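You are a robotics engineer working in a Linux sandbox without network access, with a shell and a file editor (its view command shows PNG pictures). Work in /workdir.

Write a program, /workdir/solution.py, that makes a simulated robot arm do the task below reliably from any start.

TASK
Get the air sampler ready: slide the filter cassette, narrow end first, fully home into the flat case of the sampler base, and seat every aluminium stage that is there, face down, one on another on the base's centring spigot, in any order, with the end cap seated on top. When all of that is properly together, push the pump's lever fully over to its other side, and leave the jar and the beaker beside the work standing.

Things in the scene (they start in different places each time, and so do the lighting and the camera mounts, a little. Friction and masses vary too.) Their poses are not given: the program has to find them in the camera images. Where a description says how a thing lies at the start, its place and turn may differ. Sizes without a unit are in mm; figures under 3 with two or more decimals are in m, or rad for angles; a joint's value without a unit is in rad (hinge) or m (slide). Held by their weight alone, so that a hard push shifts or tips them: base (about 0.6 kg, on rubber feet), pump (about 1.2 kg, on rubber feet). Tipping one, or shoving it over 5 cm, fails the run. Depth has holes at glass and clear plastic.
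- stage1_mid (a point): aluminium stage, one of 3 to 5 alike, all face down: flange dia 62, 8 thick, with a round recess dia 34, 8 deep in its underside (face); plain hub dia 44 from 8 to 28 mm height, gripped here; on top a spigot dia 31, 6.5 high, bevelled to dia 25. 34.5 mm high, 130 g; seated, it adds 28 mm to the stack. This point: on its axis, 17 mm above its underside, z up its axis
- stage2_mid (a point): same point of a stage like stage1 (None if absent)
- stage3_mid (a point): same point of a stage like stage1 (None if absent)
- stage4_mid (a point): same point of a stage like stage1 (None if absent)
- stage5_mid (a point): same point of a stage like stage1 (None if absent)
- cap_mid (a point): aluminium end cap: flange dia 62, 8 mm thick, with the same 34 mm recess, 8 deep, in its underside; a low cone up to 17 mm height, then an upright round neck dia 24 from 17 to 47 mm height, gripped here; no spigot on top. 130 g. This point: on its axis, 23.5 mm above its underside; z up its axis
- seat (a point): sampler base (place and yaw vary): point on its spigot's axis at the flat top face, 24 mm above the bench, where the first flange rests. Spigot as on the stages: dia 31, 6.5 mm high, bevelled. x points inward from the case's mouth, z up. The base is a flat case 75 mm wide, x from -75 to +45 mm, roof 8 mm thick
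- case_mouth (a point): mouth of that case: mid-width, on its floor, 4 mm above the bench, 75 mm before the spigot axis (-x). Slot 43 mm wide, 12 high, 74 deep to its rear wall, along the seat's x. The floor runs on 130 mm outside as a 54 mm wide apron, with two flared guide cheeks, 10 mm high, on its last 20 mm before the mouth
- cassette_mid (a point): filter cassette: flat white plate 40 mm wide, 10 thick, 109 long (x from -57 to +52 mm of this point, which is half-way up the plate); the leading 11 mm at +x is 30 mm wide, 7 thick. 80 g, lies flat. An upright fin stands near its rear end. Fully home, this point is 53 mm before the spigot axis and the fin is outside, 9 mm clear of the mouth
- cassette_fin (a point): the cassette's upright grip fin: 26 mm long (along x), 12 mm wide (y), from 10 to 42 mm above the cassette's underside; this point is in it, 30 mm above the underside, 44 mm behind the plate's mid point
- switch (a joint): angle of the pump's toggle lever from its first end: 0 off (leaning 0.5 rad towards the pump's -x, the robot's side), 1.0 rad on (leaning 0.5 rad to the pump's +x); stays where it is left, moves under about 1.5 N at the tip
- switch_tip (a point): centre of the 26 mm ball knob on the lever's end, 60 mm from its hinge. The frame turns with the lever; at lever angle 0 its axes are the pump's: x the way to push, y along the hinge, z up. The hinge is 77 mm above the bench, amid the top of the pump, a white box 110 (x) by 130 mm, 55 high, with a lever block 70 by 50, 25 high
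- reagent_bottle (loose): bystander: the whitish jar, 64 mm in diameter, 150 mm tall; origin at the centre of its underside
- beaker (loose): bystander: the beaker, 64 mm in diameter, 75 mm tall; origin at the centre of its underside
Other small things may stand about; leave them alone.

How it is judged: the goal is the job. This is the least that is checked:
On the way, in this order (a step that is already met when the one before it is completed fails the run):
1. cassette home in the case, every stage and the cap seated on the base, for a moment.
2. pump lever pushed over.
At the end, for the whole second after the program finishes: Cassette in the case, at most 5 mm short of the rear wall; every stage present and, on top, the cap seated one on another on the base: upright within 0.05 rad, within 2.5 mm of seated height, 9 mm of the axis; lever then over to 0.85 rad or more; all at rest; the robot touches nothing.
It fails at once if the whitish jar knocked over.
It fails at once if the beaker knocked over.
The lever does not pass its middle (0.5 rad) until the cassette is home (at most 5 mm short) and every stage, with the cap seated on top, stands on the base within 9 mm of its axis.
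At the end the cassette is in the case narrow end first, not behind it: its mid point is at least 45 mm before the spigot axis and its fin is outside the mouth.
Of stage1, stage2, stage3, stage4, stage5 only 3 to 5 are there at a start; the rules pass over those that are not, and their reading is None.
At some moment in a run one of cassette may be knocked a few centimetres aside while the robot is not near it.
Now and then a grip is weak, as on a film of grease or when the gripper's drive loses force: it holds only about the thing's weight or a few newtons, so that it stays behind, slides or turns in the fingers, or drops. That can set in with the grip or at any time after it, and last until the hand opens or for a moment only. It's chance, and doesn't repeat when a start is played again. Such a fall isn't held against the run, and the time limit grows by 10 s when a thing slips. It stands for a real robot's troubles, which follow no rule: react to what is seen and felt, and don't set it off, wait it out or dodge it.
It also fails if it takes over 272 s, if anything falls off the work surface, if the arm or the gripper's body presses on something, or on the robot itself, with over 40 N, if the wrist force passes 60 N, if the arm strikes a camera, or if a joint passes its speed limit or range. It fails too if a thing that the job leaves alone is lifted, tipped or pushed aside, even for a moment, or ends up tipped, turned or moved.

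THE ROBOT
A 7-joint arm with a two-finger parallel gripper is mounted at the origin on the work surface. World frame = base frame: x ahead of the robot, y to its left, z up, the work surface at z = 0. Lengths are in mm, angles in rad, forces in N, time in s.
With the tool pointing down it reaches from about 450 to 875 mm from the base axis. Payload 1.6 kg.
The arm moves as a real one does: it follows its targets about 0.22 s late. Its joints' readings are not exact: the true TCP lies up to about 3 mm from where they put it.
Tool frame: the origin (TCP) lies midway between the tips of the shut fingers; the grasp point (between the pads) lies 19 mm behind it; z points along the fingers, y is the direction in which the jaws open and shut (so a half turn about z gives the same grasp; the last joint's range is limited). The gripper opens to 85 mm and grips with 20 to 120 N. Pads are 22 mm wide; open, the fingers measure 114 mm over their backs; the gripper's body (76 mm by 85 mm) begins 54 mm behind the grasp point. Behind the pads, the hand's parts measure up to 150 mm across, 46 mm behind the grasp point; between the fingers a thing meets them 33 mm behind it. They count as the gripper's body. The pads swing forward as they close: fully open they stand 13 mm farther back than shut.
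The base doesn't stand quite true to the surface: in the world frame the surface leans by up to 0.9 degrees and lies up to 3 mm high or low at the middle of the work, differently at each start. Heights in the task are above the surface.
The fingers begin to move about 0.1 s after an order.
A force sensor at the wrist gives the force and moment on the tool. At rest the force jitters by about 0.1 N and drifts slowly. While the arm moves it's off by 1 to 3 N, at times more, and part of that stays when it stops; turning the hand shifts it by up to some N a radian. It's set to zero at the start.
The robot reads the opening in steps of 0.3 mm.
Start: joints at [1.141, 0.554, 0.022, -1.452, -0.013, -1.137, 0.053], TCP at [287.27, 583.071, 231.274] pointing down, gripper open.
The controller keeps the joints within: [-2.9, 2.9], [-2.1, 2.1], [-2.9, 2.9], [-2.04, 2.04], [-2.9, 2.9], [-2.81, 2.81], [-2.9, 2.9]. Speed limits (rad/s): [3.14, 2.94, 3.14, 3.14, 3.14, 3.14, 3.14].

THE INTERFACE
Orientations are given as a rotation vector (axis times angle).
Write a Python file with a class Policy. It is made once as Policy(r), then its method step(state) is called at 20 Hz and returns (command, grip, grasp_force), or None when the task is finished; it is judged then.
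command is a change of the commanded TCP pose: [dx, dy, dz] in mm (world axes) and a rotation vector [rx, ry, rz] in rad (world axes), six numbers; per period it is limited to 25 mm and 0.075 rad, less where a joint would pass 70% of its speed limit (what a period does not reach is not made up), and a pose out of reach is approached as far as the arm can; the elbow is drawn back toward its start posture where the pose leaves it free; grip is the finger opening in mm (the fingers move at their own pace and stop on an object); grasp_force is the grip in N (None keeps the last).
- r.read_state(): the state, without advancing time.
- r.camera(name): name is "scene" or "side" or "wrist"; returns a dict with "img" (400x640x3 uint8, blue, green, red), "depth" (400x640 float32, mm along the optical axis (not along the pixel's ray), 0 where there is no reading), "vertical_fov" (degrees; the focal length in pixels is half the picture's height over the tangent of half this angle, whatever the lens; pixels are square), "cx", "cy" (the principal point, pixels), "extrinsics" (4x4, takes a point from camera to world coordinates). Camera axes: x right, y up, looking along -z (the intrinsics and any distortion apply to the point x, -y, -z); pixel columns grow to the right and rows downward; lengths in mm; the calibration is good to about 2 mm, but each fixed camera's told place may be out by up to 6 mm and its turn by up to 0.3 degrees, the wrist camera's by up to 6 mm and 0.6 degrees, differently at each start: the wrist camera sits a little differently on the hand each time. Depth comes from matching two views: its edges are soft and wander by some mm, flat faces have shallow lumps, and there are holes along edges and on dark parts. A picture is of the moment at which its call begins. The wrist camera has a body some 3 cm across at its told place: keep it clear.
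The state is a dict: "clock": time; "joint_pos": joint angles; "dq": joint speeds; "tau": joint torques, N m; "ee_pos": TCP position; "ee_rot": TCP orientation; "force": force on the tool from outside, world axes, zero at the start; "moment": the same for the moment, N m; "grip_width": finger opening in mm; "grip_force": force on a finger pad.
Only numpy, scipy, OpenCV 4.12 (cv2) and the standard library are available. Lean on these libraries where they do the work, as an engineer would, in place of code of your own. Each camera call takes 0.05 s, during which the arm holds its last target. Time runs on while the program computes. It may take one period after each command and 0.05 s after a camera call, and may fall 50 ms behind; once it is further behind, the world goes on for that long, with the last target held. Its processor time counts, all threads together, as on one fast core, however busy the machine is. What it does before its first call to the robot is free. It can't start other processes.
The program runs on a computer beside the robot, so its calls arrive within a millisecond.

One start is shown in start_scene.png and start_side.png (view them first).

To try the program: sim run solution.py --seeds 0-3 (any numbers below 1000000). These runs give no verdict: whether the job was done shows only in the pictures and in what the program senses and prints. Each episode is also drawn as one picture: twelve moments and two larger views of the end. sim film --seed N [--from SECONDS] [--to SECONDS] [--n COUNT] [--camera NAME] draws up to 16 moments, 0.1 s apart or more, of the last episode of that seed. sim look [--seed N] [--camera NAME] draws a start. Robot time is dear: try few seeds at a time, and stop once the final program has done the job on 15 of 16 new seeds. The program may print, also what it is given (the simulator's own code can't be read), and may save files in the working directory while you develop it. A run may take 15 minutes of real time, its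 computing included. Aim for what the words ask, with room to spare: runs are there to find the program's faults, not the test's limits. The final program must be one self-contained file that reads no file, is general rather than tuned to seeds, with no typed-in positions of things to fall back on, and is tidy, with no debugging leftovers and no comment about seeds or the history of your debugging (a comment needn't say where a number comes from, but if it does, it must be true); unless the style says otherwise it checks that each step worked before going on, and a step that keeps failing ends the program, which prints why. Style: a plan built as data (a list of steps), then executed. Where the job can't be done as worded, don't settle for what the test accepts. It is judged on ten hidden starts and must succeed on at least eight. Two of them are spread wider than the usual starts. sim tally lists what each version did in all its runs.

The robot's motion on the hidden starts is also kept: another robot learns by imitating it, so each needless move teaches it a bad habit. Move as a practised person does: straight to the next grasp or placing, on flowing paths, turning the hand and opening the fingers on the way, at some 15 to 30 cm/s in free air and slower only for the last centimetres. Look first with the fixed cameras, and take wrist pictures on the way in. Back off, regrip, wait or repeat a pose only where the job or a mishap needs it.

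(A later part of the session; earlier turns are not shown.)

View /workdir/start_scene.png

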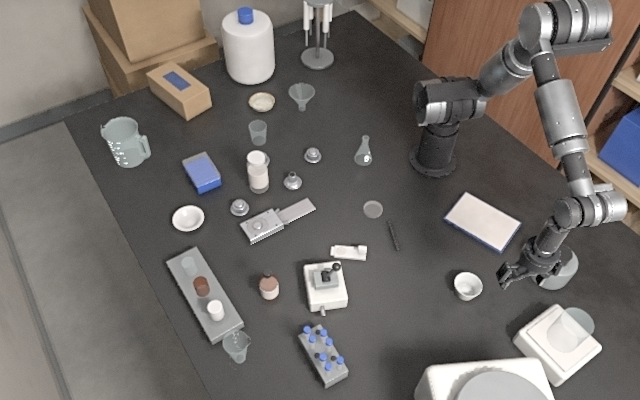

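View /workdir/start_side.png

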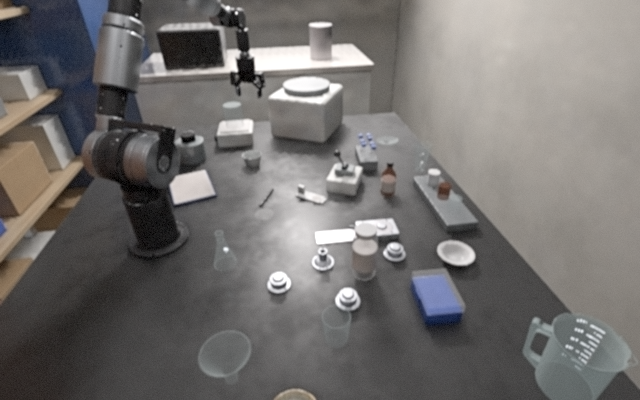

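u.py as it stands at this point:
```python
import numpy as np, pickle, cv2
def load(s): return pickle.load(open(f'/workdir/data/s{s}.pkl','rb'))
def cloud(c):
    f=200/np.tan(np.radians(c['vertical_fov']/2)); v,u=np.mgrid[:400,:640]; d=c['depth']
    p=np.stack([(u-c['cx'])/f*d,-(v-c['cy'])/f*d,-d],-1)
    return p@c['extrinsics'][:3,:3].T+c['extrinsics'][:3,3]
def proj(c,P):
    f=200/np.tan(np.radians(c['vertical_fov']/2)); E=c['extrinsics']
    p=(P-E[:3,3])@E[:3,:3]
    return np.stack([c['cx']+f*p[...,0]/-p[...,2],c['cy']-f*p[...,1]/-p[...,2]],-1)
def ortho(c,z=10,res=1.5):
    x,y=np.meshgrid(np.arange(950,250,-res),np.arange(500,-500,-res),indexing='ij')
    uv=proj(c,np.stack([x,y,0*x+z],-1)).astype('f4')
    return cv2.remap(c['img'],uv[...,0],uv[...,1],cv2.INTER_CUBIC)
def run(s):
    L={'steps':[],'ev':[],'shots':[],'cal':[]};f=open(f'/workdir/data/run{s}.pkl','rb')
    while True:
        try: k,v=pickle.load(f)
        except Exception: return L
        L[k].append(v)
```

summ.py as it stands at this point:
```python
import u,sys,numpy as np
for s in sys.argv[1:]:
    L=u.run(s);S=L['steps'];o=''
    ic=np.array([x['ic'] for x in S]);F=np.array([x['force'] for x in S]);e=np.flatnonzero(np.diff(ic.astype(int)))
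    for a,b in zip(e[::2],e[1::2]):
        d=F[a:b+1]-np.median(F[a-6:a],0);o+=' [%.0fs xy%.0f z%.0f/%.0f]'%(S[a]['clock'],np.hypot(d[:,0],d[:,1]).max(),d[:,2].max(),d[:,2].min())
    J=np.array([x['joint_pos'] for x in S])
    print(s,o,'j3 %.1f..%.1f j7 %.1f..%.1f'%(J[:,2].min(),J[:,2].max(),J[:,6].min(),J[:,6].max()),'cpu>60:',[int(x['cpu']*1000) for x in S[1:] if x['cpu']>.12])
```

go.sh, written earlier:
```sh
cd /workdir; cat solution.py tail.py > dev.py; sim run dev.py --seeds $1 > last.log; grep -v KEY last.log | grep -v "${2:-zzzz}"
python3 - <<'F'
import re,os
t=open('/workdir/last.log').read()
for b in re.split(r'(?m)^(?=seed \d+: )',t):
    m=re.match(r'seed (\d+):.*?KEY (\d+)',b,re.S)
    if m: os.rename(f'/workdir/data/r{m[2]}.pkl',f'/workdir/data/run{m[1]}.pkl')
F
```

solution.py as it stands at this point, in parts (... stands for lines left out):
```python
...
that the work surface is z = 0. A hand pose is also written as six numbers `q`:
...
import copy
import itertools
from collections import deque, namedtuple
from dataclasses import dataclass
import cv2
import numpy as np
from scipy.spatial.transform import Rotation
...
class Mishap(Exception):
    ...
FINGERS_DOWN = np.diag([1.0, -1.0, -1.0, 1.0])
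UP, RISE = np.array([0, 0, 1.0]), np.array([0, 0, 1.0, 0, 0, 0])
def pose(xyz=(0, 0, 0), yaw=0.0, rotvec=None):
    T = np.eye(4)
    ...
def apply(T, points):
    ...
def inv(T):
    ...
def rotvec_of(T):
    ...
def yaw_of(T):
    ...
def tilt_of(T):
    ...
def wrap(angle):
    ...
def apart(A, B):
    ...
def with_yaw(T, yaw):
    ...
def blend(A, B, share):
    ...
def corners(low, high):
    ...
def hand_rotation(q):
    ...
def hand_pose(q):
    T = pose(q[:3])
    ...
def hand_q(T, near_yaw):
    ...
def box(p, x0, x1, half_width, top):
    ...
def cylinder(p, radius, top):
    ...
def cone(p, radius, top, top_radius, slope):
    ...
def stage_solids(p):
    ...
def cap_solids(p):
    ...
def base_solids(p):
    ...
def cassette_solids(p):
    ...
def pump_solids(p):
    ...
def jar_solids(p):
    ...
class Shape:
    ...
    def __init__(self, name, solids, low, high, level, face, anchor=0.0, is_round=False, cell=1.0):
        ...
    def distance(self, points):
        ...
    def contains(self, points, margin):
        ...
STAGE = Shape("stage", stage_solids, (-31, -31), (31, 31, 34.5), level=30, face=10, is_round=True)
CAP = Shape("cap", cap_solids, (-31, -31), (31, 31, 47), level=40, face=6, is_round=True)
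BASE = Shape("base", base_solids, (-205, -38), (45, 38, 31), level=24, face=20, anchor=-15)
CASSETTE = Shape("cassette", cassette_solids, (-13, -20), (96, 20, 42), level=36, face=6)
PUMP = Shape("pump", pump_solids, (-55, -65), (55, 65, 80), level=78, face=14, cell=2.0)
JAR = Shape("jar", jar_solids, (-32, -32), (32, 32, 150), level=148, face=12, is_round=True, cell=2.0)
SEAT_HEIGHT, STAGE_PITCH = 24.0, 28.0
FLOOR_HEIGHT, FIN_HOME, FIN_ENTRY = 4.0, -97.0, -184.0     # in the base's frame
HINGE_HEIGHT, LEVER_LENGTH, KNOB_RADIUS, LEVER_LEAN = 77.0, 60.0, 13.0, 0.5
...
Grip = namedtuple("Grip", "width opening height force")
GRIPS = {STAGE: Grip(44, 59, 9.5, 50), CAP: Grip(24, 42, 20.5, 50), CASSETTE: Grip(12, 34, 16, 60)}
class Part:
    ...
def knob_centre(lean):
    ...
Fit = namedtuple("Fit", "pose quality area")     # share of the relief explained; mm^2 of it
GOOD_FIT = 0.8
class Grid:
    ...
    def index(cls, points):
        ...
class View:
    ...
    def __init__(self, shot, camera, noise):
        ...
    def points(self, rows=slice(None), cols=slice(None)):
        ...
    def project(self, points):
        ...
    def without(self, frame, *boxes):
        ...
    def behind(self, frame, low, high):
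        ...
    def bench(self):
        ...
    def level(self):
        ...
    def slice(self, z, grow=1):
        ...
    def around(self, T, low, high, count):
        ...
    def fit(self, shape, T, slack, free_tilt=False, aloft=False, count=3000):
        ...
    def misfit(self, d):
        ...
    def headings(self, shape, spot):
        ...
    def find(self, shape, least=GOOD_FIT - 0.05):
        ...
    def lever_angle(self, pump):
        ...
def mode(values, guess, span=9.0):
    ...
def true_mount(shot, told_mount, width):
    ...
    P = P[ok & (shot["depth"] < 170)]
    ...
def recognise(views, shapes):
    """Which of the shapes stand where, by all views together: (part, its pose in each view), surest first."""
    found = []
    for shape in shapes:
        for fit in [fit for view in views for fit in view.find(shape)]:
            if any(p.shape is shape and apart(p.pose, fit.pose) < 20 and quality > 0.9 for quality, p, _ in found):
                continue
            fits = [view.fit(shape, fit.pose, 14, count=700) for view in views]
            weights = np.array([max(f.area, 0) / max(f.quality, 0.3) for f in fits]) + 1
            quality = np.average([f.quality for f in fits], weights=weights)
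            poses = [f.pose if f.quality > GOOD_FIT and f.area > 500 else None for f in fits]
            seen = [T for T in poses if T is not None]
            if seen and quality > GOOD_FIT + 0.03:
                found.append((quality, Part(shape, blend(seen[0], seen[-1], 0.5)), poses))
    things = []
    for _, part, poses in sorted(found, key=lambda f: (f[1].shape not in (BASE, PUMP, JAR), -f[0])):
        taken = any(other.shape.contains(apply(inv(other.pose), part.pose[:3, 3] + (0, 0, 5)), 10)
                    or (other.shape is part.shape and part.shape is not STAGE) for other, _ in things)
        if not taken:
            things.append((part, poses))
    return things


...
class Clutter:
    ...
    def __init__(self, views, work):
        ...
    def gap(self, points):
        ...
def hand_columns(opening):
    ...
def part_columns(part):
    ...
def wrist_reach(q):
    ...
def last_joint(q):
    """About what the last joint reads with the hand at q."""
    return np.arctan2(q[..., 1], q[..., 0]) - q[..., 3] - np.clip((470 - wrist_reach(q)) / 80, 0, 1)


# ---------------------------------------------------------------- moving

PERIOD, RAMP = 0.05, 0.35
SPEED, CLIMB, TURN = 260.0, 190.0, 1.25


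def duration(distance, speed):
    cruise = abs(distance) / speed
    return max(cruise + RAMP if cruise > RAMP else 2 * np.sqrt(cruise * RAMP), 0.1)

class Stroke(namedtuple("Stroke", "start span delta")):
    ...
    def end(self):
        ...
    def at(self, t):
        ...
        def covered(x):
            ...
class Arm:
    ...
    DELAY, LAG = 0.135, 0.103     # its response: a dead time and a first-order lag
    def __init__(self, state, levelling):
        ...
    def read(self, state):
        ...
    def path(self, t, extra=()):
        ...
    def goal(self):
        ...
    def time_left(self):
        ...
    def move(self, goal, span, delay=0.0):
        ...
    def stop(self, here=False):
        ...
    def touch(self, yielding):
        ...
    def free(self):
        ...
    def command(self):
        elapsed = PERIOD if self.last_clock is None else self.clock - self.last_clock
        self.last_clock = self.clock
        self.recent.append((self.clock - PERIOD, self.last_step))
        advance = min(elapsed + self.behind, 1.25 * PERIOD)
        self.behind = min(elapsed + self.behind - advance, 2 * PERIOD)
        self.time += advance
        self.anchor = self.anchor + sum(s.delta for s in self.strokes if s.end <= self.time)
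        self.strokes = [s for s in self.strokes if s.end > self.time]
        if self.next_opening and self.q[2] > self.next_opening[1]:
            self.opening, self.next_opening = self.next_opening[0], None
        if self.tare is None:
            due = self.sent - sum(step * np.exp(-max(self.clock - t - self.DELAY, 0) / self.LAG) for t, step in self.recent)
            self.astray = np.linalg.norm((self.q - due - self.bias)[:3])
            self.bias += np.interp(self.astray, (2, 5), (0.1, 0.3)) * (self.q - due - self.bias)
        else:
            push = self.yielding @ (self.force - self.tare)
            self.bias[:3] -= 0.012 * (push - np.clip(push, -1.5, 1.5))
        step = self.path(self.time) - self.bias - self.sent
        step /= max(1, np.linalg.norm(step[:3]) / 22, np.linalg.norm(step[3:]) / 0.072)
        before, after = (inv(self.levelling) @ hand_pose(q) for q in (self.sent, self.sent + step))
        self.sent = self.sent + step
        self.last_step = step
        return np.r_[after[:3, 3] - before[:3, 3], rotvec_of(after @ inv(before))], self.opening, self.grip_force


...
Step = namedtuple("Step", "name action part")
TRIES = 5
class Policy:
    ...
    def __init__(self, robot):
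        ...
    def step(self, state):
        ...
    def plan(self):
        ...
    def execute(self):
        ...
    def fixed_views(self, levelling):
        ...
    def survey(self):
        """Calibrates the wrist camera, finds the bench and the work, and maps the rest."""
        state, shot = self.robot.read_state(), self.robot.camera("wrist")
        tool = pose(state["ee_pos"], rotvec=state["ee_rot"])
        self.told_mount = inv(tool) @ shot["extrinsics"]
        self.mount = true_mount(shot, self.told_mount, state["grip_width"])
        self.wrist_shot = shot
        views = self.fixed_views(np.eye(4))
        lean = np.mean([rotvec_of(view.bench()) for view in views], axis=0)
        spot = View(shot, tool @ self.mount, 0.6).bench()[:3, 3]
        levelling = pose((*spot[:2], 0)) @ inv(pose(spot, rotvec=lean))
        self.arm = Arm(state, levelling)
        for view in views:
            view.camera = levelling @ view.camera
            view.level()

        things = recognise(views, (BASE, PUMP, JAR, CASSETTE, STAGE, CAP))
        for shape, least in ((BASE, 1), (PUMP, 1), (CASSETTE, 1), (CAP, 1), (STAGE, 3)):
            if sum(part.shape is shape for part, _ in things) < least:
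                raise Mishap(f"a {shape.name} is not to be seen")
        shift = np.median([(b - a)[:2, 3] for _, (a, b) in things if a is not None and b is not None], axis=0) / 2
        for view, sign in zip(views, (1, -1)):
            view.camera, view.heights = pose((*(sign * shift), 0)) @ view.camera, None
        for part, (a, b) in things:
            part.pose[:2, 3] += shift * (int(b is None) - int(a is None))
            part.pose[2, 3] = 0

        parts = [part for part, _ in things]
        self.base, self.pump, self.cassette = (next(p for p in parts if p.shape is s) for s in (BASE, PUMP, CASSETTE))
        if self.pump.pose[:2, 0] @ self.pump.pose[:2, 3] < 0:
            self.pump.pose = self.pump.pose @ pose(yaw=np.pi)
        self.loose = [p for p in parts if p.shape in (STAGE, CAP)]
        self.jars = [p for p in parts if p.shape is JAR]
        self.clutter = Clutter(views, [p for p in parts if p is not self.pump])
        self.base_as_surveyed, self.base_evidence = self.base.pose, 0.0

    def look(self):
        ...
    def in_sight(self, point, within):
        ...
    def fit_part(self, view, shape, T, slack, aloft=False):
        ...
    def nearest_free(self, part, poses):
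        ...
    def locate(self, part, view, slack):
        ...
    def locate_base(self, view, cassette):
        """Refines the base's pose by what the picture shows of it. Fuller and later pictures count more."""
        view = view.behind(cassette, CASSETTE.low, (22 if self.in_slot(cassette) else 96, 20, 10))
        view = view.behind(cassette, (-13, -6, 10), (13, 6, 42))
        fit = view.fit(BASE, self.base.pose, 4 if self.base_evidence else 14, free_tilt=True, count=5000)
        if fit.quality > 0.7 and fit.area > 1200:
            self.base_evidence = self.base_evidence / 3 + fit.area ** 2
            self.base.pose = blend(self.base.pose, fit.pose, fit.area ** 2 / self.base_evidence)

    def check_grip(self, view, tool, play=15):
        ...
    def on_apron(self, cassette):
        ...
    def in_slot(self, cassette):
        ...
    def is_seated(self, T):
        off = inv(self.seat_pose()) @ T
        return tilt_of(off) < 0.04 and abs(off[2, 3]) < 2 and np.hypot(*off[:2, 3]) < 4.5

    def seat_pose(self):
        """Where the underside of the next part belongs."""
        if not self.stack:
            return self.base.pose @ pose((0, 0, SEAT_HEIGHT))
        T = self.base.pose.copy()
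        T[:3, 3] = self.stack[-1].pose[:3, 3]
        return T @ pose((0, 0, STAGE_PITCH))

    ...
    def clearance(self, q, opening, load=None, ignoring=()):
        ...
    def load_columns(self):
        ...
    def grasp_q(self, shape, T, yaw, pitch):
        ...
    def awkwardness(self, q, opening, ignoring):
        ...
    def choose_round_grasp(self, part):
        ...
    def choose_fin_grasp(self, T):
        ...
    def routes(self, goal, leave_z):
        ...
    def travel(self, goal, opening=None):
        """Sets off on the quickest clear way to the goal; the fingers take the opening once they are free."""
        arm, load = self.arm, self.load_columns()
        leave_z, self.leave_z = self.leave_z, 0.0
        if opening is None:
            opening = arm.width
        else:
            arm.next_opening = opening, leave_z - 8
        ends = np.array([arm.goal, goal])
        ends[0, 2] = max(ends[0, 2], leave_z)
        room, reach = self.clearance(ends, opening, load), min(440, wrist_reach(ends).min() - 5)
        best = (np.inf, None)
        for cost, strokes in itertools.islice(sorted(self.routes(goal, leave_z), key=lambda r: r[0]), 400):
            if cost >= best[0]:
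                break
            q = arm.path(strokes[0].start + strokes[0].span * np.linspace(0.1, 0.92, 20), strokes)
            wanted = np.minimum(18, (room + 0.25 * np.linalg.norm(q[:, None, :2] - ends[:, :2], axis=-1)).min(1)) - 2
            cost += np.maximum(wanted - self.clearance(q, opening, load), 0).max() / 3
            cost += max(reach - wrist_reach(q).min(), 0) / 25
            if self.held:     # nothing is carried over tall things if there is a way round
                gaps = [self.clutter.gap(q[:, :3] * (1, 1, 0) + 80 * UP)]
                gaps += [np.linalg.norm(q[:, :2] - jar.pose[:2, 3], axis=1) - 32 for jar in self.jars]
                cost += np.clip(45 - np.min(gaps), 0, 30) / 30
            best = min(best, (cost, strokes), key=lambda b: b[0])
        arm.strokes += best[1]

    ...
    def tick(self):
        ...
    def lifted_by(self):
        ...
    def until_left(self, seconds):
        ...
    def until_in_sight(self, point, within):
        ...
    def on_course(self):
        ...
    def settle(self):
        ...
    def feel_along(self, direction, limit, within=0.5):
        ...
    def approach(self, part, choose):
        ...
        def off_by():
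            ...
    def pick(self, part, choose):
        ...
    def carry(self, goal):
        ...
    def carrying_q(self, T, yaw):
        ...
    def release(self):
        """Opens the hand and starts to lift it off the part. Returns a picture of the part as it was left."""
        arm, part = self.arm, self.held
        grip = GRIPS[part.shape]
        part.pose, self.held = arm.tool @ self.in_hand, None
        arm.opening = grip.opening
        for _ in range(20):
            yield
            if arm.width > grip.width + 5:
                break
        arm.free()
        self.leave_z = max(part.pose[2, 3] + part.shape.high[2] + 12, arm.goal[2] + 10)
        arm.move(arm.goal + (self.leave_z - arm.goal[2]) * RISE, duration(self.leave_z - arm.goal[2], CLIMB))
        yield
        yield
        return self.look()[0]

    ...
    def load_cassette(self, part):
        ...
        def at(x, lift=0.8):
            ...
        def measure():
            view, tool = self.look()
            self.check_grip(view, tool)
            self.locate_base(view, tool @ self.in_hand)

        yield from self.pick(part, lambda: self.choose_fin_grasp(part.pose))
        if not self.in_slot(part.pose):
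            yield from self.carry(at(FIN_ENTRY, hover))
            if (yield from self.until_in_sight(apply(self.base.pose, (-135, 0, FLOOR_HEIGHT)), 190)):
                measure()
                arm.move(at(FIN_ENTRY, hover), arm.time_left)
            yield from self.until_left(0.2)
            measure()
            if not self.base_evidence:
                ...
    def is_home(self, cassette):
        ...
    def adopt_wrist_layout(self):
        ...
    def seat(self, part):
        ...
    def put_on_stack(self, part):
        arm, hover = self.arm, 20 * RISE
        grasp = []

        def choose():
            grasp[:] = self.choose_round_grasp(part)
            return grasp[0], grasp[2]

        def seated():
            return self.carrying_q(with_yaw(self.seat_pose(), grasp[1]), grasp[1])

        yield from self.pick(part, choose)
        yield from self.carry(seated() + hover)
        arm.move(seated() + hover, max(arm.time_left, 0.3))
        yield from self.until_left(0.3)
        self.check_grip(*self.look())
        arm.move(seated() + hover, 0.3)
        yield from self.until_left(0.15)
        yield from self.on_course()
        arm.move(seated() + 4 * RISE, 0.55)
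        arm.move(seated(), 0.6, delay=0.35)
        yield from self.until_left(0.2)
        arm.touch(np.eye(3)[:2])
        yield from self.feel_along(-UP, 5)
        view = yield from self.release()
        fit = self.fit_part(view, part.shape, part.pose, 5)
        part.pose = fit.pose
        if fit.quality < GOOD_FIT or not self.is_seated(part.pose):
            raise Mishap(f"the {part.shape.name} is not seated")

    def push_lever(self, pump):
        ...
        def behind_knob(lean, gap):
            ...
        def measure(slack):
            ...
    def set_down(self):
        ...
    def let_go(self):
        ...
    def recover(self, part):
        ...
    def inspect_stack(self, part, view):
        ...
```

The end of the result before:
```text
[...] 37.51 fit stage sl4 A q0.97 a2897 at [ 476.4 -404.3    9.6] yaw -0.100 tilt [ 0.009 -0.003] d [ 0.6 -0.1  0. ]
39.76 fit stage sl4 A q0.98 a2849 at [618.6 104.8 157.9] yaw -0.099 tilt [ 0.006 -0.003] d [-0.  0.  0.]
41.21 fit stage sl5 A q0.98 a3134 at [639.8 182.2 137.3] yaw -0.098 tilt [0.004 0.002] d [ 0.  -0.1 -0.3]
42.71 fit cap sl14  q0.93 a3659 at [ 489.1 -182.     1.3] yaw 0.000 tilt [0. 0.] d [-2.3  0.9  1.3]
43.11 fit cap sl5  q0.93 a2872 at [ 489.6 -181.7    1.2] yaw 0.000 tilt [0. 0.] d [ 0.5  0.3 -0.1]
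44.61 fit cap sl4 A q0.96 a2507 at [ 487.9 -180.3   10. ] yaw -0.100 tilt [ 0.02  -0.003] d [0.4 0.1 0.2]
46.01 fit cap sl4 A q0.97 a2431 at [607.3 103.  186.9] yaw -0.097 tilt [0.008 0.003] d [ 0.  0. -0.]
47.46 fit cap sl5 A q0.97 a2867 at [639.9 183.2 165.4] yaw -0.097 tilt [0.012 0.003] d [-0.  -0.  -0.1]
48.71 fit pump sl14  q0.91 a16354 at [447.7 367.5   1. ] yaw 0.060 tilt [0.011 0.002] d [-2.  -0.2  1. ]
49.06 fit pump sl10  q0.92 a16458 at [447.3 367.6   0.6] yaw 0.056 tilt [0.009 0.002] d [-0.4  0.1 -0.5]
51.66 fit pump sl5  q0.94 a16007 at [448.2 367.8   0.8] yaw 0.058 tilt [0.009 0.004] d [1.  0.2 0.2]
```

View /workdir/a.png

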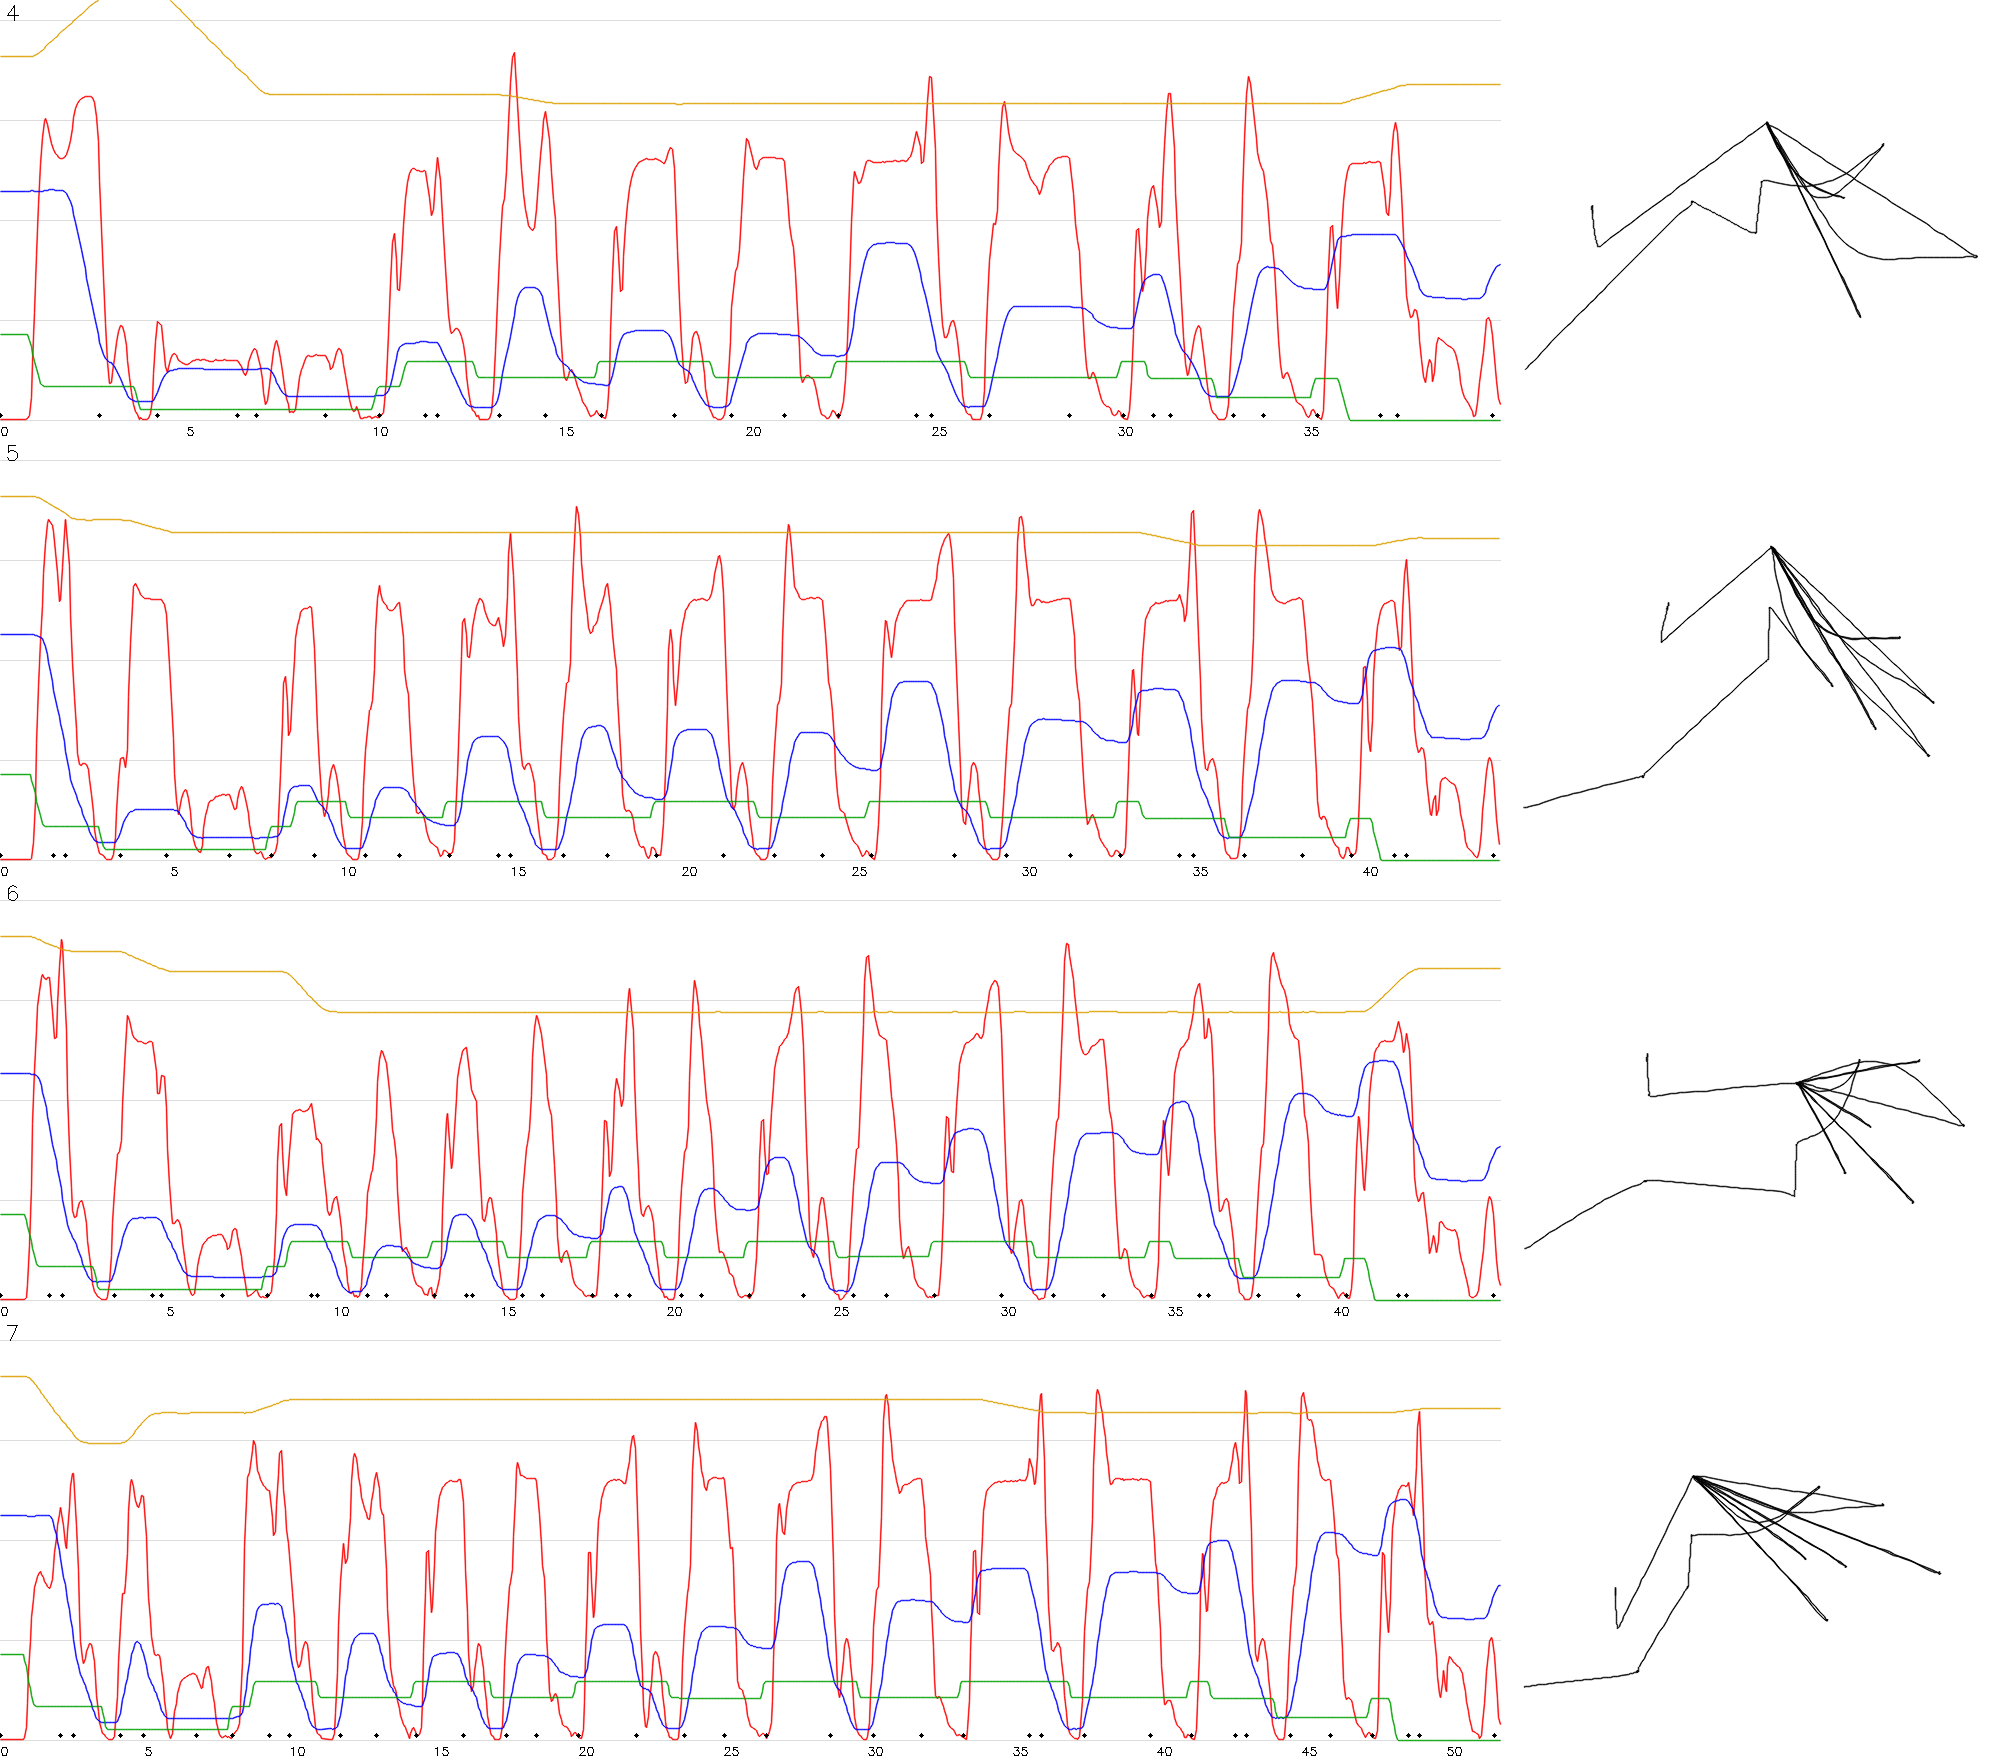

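```bash
cd /workdir; python3 - <<'E'
s=open('solution.py').read()
def rep(a,b,n=1):
    global s
    assert s.count(a)>=1,a
    s=s.replace(a,b)
i=s.index('        if self.tare is None:\n            due');j=s.index('        step = self.path(self.time)')
s=s[:i]+'''        push = np.zeros(3) if self.tare is None else self.force - self.tare
        if np.linalg.norm(push) < 2.5:
            on_the_way = sum(step * np.exp(-max(self.clock - t - self.DELAY, 0) / self.LAG) for t, step in self.recent)
            error = self.q - (self.sent - on_the_way) - self.bias
            self.astray = np.linalg.norm(error[:3])
            slow = np.linalg.norm(on_the_way[:3]) < 20
            self.bias += (0.22 if slow else np.interp(self.astray, (2, 5), (0.06, 0.3))) * error
        else:
            push = self.yielding @ push
            self.bias[:3] -= 0.015 * (push - np.clip(push, -1.5, 1.5))
'''+s[j:]
rep("SPEED, CLIMB, TURN = 260.0, 190.0, 1.25","SPEED, CLIMB, TURN = 240.0, 160.0, 1.25")
rep("1.25 * PERIOD","1.15 * PERIOD")
rep("2 * PERIOD)","1.5 * PERIOD)")
rep("itertools.islice(sorted(self.routes(goal, leave_z), key=lambda r: r[0]), 400)","sorted(self.routes(goal, leave_z), key=lambda r: r[0])")
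rep("np.linspace(0.1, 0.92, 20)","np.linspace(0.08, 0.94, 28)")
rep('''        self.leave_z = max(part.pose[2, 3] + part.shape.high[2] + 12, arm.goal[2] + 10)
        arm.move(arm.goal + (self.leave_z - arm.goal[2]) * RISE, duration(self.leave_z - arm.goal[2], CLIMB))
''','''        self.leave_z = part.pose[2, 3] + part.shape.high[2] + 10
        rise = self.leave_z + 9 - arm.goal[2]
        arm.move(arm.goal + rise * RISE, duration(rise, CLIMB))
''')
rep("leave_z - 8\n","leave_z - 5\n")
rep('''        T = self.base.pose.copy()
        T[:3, 3] = self.stack[-1].pose[:3, 3]
        return T @ pose((0, 0, STAGE_PITCH))
''','''        top = apply(inv(self.base.pose), self.stack[-1].pose[:3, 3])
        top[:2] -= np.clip(top[:2] / 2, -0.6, 0.6)     # the play on the spigot is used to keep to the base's axis
        return self.base.pose @ pose(top + STAGE_PITCH * UP)
''')
rep('''        return tilt_of(off) < 0.04 and abs(off[2, 3]) < 2 and np.hypot(*off[:2, 3]) < 4.5
''','''        return tilt_of(off) < 0.04 and abs(off[2, 3]) < 2 and np.hypot(*off[:2, 3]) < 5
''')
rep('''        if self.pump.pose[:2, 0] @ self.pump.pose[:2, 3] < 0:
''','''        knob = np.concatenate([view.around(self.pump.pose, (-60, -30, 110), (60, 30, 155), 500)[0] for view in views])
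        if np.sign(apply(inv(self.pump.pose), knob)[:, 0]).sum() > 0:
''')
rep("part.pose[:3, 3] + (0, 0, 5)), 10)","part.pose[:3, 3] + 5 * UP), 0 if other.shape is BASE else 10)")
rep('''            yield from self.until_left(0.2)
            measure()
            if not self.base_evidence:''','''            yield from self.until_left(0.05)
            measure()
            if not self.base_evidence:''')
rep("fit.quality > 0.7 and fit.area > 1200","fit.quality > 0.7 and fit.area > 800")
open('solution.py','w').write(s)
t=open('tail.py').read()
t=t.replace("class _R:","_la=View.lever_angle\ndef _l(self,p):\n    a=_la(self,p);_log('ev','%.2f lever %s'%(_G['t'],a));return a\nView.lever_angle=_l\nclass _R:")
t=t.replace("        return c\n","        return c\n",1)
t=t.replace("        a=s.arm\n","""        a=s.arm
        if c is None and a and s.stack:
            print('stack',[apply(inv(s.base.pose),p.pose[:3,3]).round(1).tolist() for p in s.stack[-1:]],'lever',_G.get('lev'),'cassette',apply(inv(s.base.pose),s.cassette.pose[:3,3]).round(1))
            s.robot.camera('scene');s.robot.camera('side')
""").replace("a=_la(self,p);","a=_G['lev']=_la(self,p);")
open('tail.py','w').write(t)
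E
cat > t9.py <<'E'
import solution as S
from solution import *
from u import load
lo=[];hi=[]
src=open('solution.py').read()
for s in range(24):
  d=load(s)
  for names in(('scene2','side2'),):
    vs=[View({**d[n],'depth':cv2.medianBlur(d[n]['depth'],3)},d[n]['extrinsics'],2.) for n in names]
    for v in vs: v.level()
    th=recognise(vs,(BASE,PUMP,JAR,CASSETTE,STAGE,CAP))
    def Q(sh,T):
        fits=[v.fit(sh,T,14,count=700) for v in vs];w=np.array([max(f.area,0)/max(f.quality,.3) for f in fits])+1
        return round(float(np.average([f.quality for f in fits],weights=w)),2)
    tr={}
    for p,_ in th: tr.setdefault(p.shape.name[:3],[]).append(Q(p.shape,p.pose))
    fa=[Q(STAGE,f.pose) for v in vs for f in v.find(STAGE,.5) if all(apart(f.pose,p.pose)>30 for p,_ in th)]
    cap=[p for p,_ in th if p.shape is CAP][0]
    print(s,{k:(min(v),len(v)) for k,v in tr.items()},'false stage',max(fa+[0]),'cap as stage',Q(STAGE,cap.pose),'stage as cap',max(Q(CAP,p.pose) for p,_ in th if p.shape is STAGE))
E
OMP_NUM_THREADS=1 python3 t9.py;  OMP_NUM_THREADS=1 python3 t7.py | cut -c1-32 | paste - - - -; bash go.sh 8-15 'peaks\|done\|printed';  python3 summ.py 8 9 10 11 12 13 14 15; grep peaks last.log | cut -c70-
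```

```text
0 {'pum': (0.97, 1), 'bas': (0.96, 1), 'jar': (0.95, 1), 'sta': (0.94, 5), 'cas': (0.95, 1), 'cap': (0.94, 1)} false stage 0.74 cap as stage 0.87 stage as cap 0.81
1 {'bas': (0.97, 1), 'jar': (0.97, 1), 'pum': (0.96, 1), 'sta': (0.94, 5), 'cas': (0.95, 1), 'cap': (0.9, 1)} false stage 0.7 cap as stage 0.85 stage as cap 0.82
2 {'bas': (0.97, 1), 'pum': (0.97, 1), 'jar': (0.96, 1), 'sta': (0.94, 5), 'cas': (0.94, 1), 'cap': (0.92, 1)} false stage 0.68 cap as stage 0.88 stage as cap 0.82
3 {'bas': (0.97, 1), 'pum': (0.97, 1), 'jar': (0.96, 1), 'sta': (0.95, 5), 'cas': (0.96, 1), 'cap': (0.9, 1)} false stage 0.69 cap as stage 0.86 stage as cap 0.82
4 {'jar': (0.97, 1), 'pum': (0.97, 1), 'bas': (0.95, 1), 'sta': (0.91, 3), 'cas': (0.95, 1), 'cap': (0.93, 1)} false stage 0.68 cap as stage 0.88 stage as cap 0.81
5 {'pum': (0.97, 1), 'jar': (0.97, 1), 'bas': (0.96, 1), 'sta': (0.94, 4), 'cas': (0.95, 1), 'cap': (0.94, 1)} false stage 0.7 cap as stage 0.89 stage as cap 0.84
6 {'bas': (0.97, 1), 'pum': (0.97, 1), 'jar': (0.97, 1), 'sta': (0.89, 5), 'cas': (0.95, 1), 'cap': (0.94, 1)} false stage 0.65 cap as stage 0.89 stage as cap 0.82
7 {'jar': (0.97, 1), 'pum': (0.97, 1), 'bas': (0.96, 1), 'sta': (0.91, 5), 'cas': (0.95, 1), 'cap': (0.94, 1)} false stage 0.62 cap as stage 0.84 stage as cap 0.8
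8 {'jar': (0.97, 1), 'pum': (0.97, 1), 'bas': (0.96, 1), 'cas': (0.97, 1), 'sta': (0.94, 4), 'cap': (0.94, 1)} false stage 0.73 cap as stage 0.9 stage as cap 0.82
9 {'jar': (0.97, 1), 'pum': (0.97, 1), 'bas': (0.97, 1), 'sta': (0.94, 4), 'cas': (0.95, 1), 'cap': (0.93, 1)} false stage 0.67 cap as stage 0.84 stage as cap 0.84
10 {'pum': (0.97, 1), 'bas': (0.97, 1), 'jar': (0.96, 1), 'cas': (0.96, 1), 'sta': (0.95, 3), 'cap': (0.94, 1)} false stage 0.69 cap as stage 0.87 stage as cap 0.85
11 {'bas': (0.97, 1), 'pum': (0.96, 1), 'jar': (0.95, 1), 'sta': (0.95, 3), 'cap': (0.93, 1), 'cas': (0.89, 1)} false stage 0.71 cap as stage 0.87 stage as cap 0.8
12 {'bas': (0.97, 1), 'pum': (0.96, 1), 'jar': (0.96, 1), 'sta': (0.93, 3), 'cas': (0.94, 1), 'cap': (0.91, 1)} false stage 0.73 cap as stage 0.84 stage as cap 0.8
13 {'jar': (0.97, 1), 'pum': (0.97, 1), 'bas': (0.97, 1), 'sta': (0.94, 4), 'cas': (0.95, 1), 'cap': (0.92, 1)} false stage 0.69 cap as stage 0.87 stage as cap 0.85
14 {'pum': (0.97, 1), 'jar': (0.97, 1), 'bas': (0.95, 1), 'cas': (0.97, 1), 'sta': (0.94, 5), 'cap': (0.91, 1)} false stage 0.72 cap as stage 0.86 stage as cap 0.83
15 {'jar': (0.98, 1), 'bas': (0.97, 1), 'pum': (0.96, 1), 'cas': (0.97, 1), 'sta': (0.93, 3), 'cap': (0.96, 1)} false stage 0.7 cap as stage 0.87 stage as cap 0.85
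16 {'bas': (0.97, 1), 'pum': (0.97, 1), 'jar': (0.97, 1), 'sta': (0.94, 4), 'cas': (0.96, 1), 'cap': (0.92, 1)} false stage 0.71 cap as stage 0.87 stage as cap 0.81
17 {'pum': (0.97, 1), 'jar': (0.97, 1), 'bas': (0.95, 1), 'sta': (0.94, 5), 'cas': (0.94, 1), 'cap': (0.93, 1)} false stage 0.69 cap as stage 0.86 stage as cap 0.81
18 {'bas': (0.97, 1), 'jar': (0.96, 1), 'pum': (0.96, 1), 'sta': (0.92, 5), 'cas': (0.94, 1), 'cap': (0.92, 1)} false stage 0.65 cap as stage 0.87 stage as cap 0.82
19 {'pum': (0.96, 1), 'bas': (0.96, 1), 'jar': (0.96, 1), 'cas': (0.98, 1), 'sta': (0.93, 5), 'cap': (0.94, 1)} false stage 0.68 cap as stage 0.89 stage as cap 0.8
20 {'jar': (0.97, 1), 'pum': (0.97, 1), 'bas': (0.94, 1), 'cas': (0.96, 1), 'sta': (0.92, 4), 'cap': (0.94, 1)} false stage 0.67 cap as stage 0.86 stage as cap 0.86
21 {'jar': (0.98, 1), 'bas': (0.97, 1), 'pum': (0.97, 1), 'cas': (0.97, 1), 'sta': (0.93, 4), 'cap': (0.93, 1)} false stage 0.7 cap as stage 0.85 stage as cap 0.82
22 {'pum': (0.97, 1), 'jar': (0.95, 1), 'bas': (0.94, 1), 'sta': (0.93, 3), 'cas': (0.94, 1), 'cap': (0.93, 1)} false stage 0.67 cap as stage 0.88 stage as cap 0.85
23 {'bas': (0.98, 1), 'jar': (0.97, 1), 'pum': (0.97, 1), 'sta': (0.95, 3), 'cas': (0.95, 1), 'cap': (0.93, 1)} false stage 0.71 cap as stage 0.86 stage as cap 0.82
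0 1.18 0.019 6 1 pumpyaw 0.62 ca	1 1.01 0.018 6 1 pumpyaw -0.30 c	2 1.04 0.018 6 1 pumpyaw -0.67 c	3 1.15 0.023 6 1 pumpyaw -0.55 c
4 0.97 0.023 4 1 pumpyaw 0.18 ca	5 1.07 0.019 5 1 pumpyaw -0.28 c	6 1.01 0.019 6 1 pumpyaw 0.06 ca	7 0.95 0.012 6 1 pumpyaw 0.05 ca
8 0.58 0.011 5 1 pumpyaw -0.58 c	9 0.72 0.011 5 1 pumpyaw 0.13 ca	10 0.57 0.011 4 1 pumpyaw 0.33 c	11 0.60 0.011 4 1 pumpyaw -0.12 
12 0.81 0.016 4 1 pumpyaw -0.12 	13 0.77 0.011 5 1 pumpyaw -0.43 	14 0.98 0.014 6 1 pumpyaw -0.11 	15 0.94 0.018 4 1 pumpyaw -0.32 
16 0.62 0.012 5 1 pumpyaw 0.47 c	17 0.89 0.014 6 1 pumpyaw 0.13 c	18 0.94 0.019 6 1 pumpyaw -0.16 	19 0.98 0.021 6 1 pumpyaw -0.07 
20 0.86 0.023 5 1 pumpyaw 0.02 c	21 1.18 0.036 5 1 pumpyaw -0.09 	22 0.95 0.017 4 1 pumpyaw 0.29 c	23 1.04 0.020 4 1 pumpyaw 0.29 c
seed 8: ran (45.99 s, 0.34 s of it while the program computed)
    stack [[0.0, 0.5, 136.0]] lever 0.990000000000001 cassette [-97.4  -0.7   4. ]
seed 9: ran (45.5 s, 0.75 s of it while the program computed)
    stack [[0.1, -0.4, 135.2]] lever 1.0000000000000009 cassette [-97.8   0.2   3.9]
seed 10: ran (43.04 s, 0.64 s of it while the program computed)
    stack [[0.1, 0.9, 108.0]] lever 1.0000000000000009 cassette [-98.7   1.3   4.1]
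seed 11: ran (48.79 s, 0.54 s of it while the program computed)
    4.5 s: slide the cassette home: the grip on the cassette has gone slack
    7.0 s: slide the cassette home: the grip on the cassette has gone slack
    stack [[-0.2, 1.8, 107.9]] lever 0.990000000000001 cassette [-96.9  -0.2   4. ]
seed 12: ran (45.17 s, 0.52 s of it while the program computed)
    3.8 s: slide the cassette home: the grip on the cassette has gone slack
    stack [[0.7, 0.5, 108.1]] lever 0.990000000000001 cassette [-98.2   1.6   4. ]
seed 13: ran (46.02 s, 1.12 s of it while the program computed)
    stack [[-0.4, 0.6, 135.4]] lever 0.990000000000001 cassette [-98.2   0.3   4. ]
seed 14: ran (51.32 s, 0.72 s of it while the program computed)
    stack [[0.0, 0.2, 163.8]] lever 1.0000000000000009 cassette [-98.8   1.3   4. ]
seed 15: ran (19.1 s, 0.5 s of it while the program computed)
    5.1 s: slide the cassette home: the apron is not to be seen
    8.0 s: slide the cassette home: the hand has run into something
    11.4 s: slide the cassette home: the apron is not to be seen
    14.3 s: slide the cassette home: the hand has run into something
    17.8 s: slide the cassette home: the apron is not to be seen
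    Stopping: could not slide the cassette home in 5 tries.
seed 8 drawn, picture: /workdir/pics/film_46_8.png
seed 9 drawn, picture: /workdir/pics/film_46_9.png
seed 10 drawn, picture: /workdir/pics/film_46_10.png
seed 11 drawn, picture: /workdir/pics/film_46_11.png
seed 12 drawn, picture: /workdir/pics/film_46_12.png
seed 13 drawn, picture: /workdir/pics/film_46_13.png
seed 14 drawn, picture: /workdir/pics/film_46_14.png
seed 15 drawn, picture: /workdir/pics/film_46_15.png
8 run
8  [6s xy2 z4/-1] [12s xy1 z10/0] [18s xy1 z3/-0] [25s xy1 z2/0] [32s xy1 z1/-1] [40s xy0 z3/-0] [43s xy3 z3/-2] j3 -0.5..0.0 j7 -0.6..1.0 cpu>60: []
9  [6s xy1 z1/-1] [12s xy1 z2/-0] [18s xy1 z1/-0] [25s xy1 z1/-0] [33s xy1 z2/-0] [39s xy1 z2/-1] [42s xy3 z4/-2] j3 -0.5..0.2 j7 -1.2..1.0 cpu>60: []
10  [5s xy1 z2/-1] [14s xy1 z4/-0] [22s xy1 z11/1] [30s xy1 z2/-0] [37s xy1 z4/0] [40s xy3 z3/-1] j3 -0.3..0.2 j7 -0.4..0.7 cpu>60: [149]
11  [12s xy2 z1/-3] [19s xy0 z3/-0] [27s xy1 z3/-0] [35s xy0 z3/-0] [42s xy0 z4/-0] [45s xy3 z4/-2] j3 -0.9..0.0 j7 -2.2..0.8 cpu>60: []
12  [9s xy2 z6/-1] [16s xy1 z3/-0] [23s xy1 z4/-0] [31s xy2 z9/-0] [38s xy1 z4/-0] [42s xy4 z5/-3] j3 -0.6..0.0 j7 -1.6..0.9 cpu>60: []
13  [6s xy1 z1/-3] [13s xy1 z2/-1] [18s xy1 z1/-0] [25s xy0 z2/-1] [33s xy0 z4/-0] [39s xy1 z5/-0] [43s xy4 z4/-2] j3 -0.5..0.2 j7 -2.3..0.9 cpu>60: [351]
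14  [6s xy2 z1/-0] [13s xy1 z1/-1] [19s xy1 z2/0] [25s xy1 z2/-0] [31s xy1 z2/-0] [38s xy1 z2/-0] [44s xy0 z3/-0] [48s xy3 z3/-2] j3 -0.8..0.1 j7 -1.3..1.1 cpu>60: []
15  j3 -0.5..0.0 j7 0.1..1.0 cpu>60: []
imit): {'wrist_N': 19.92, 'joint_speed': 0.26}
imit): {'wrist_N': 23.76, 'joint_speed': 0.35}
imit): {'wrist_N': 18.48, 'joint_speed': 0.19}
imit): {'wrist_N': 22.5, 'joint_speed': 0.48}
imit): {'wrist_N': 20.88, 'joint_speed': 0.39}
imit): {'wrist_N': 19.91, 'joint_speed': 0.49}
imit): {'wrist_N': 24.81, 'joint_speed': 0.56}
imit): {'wrist_N': 21.24, 'joint_speed': 0.3}
```

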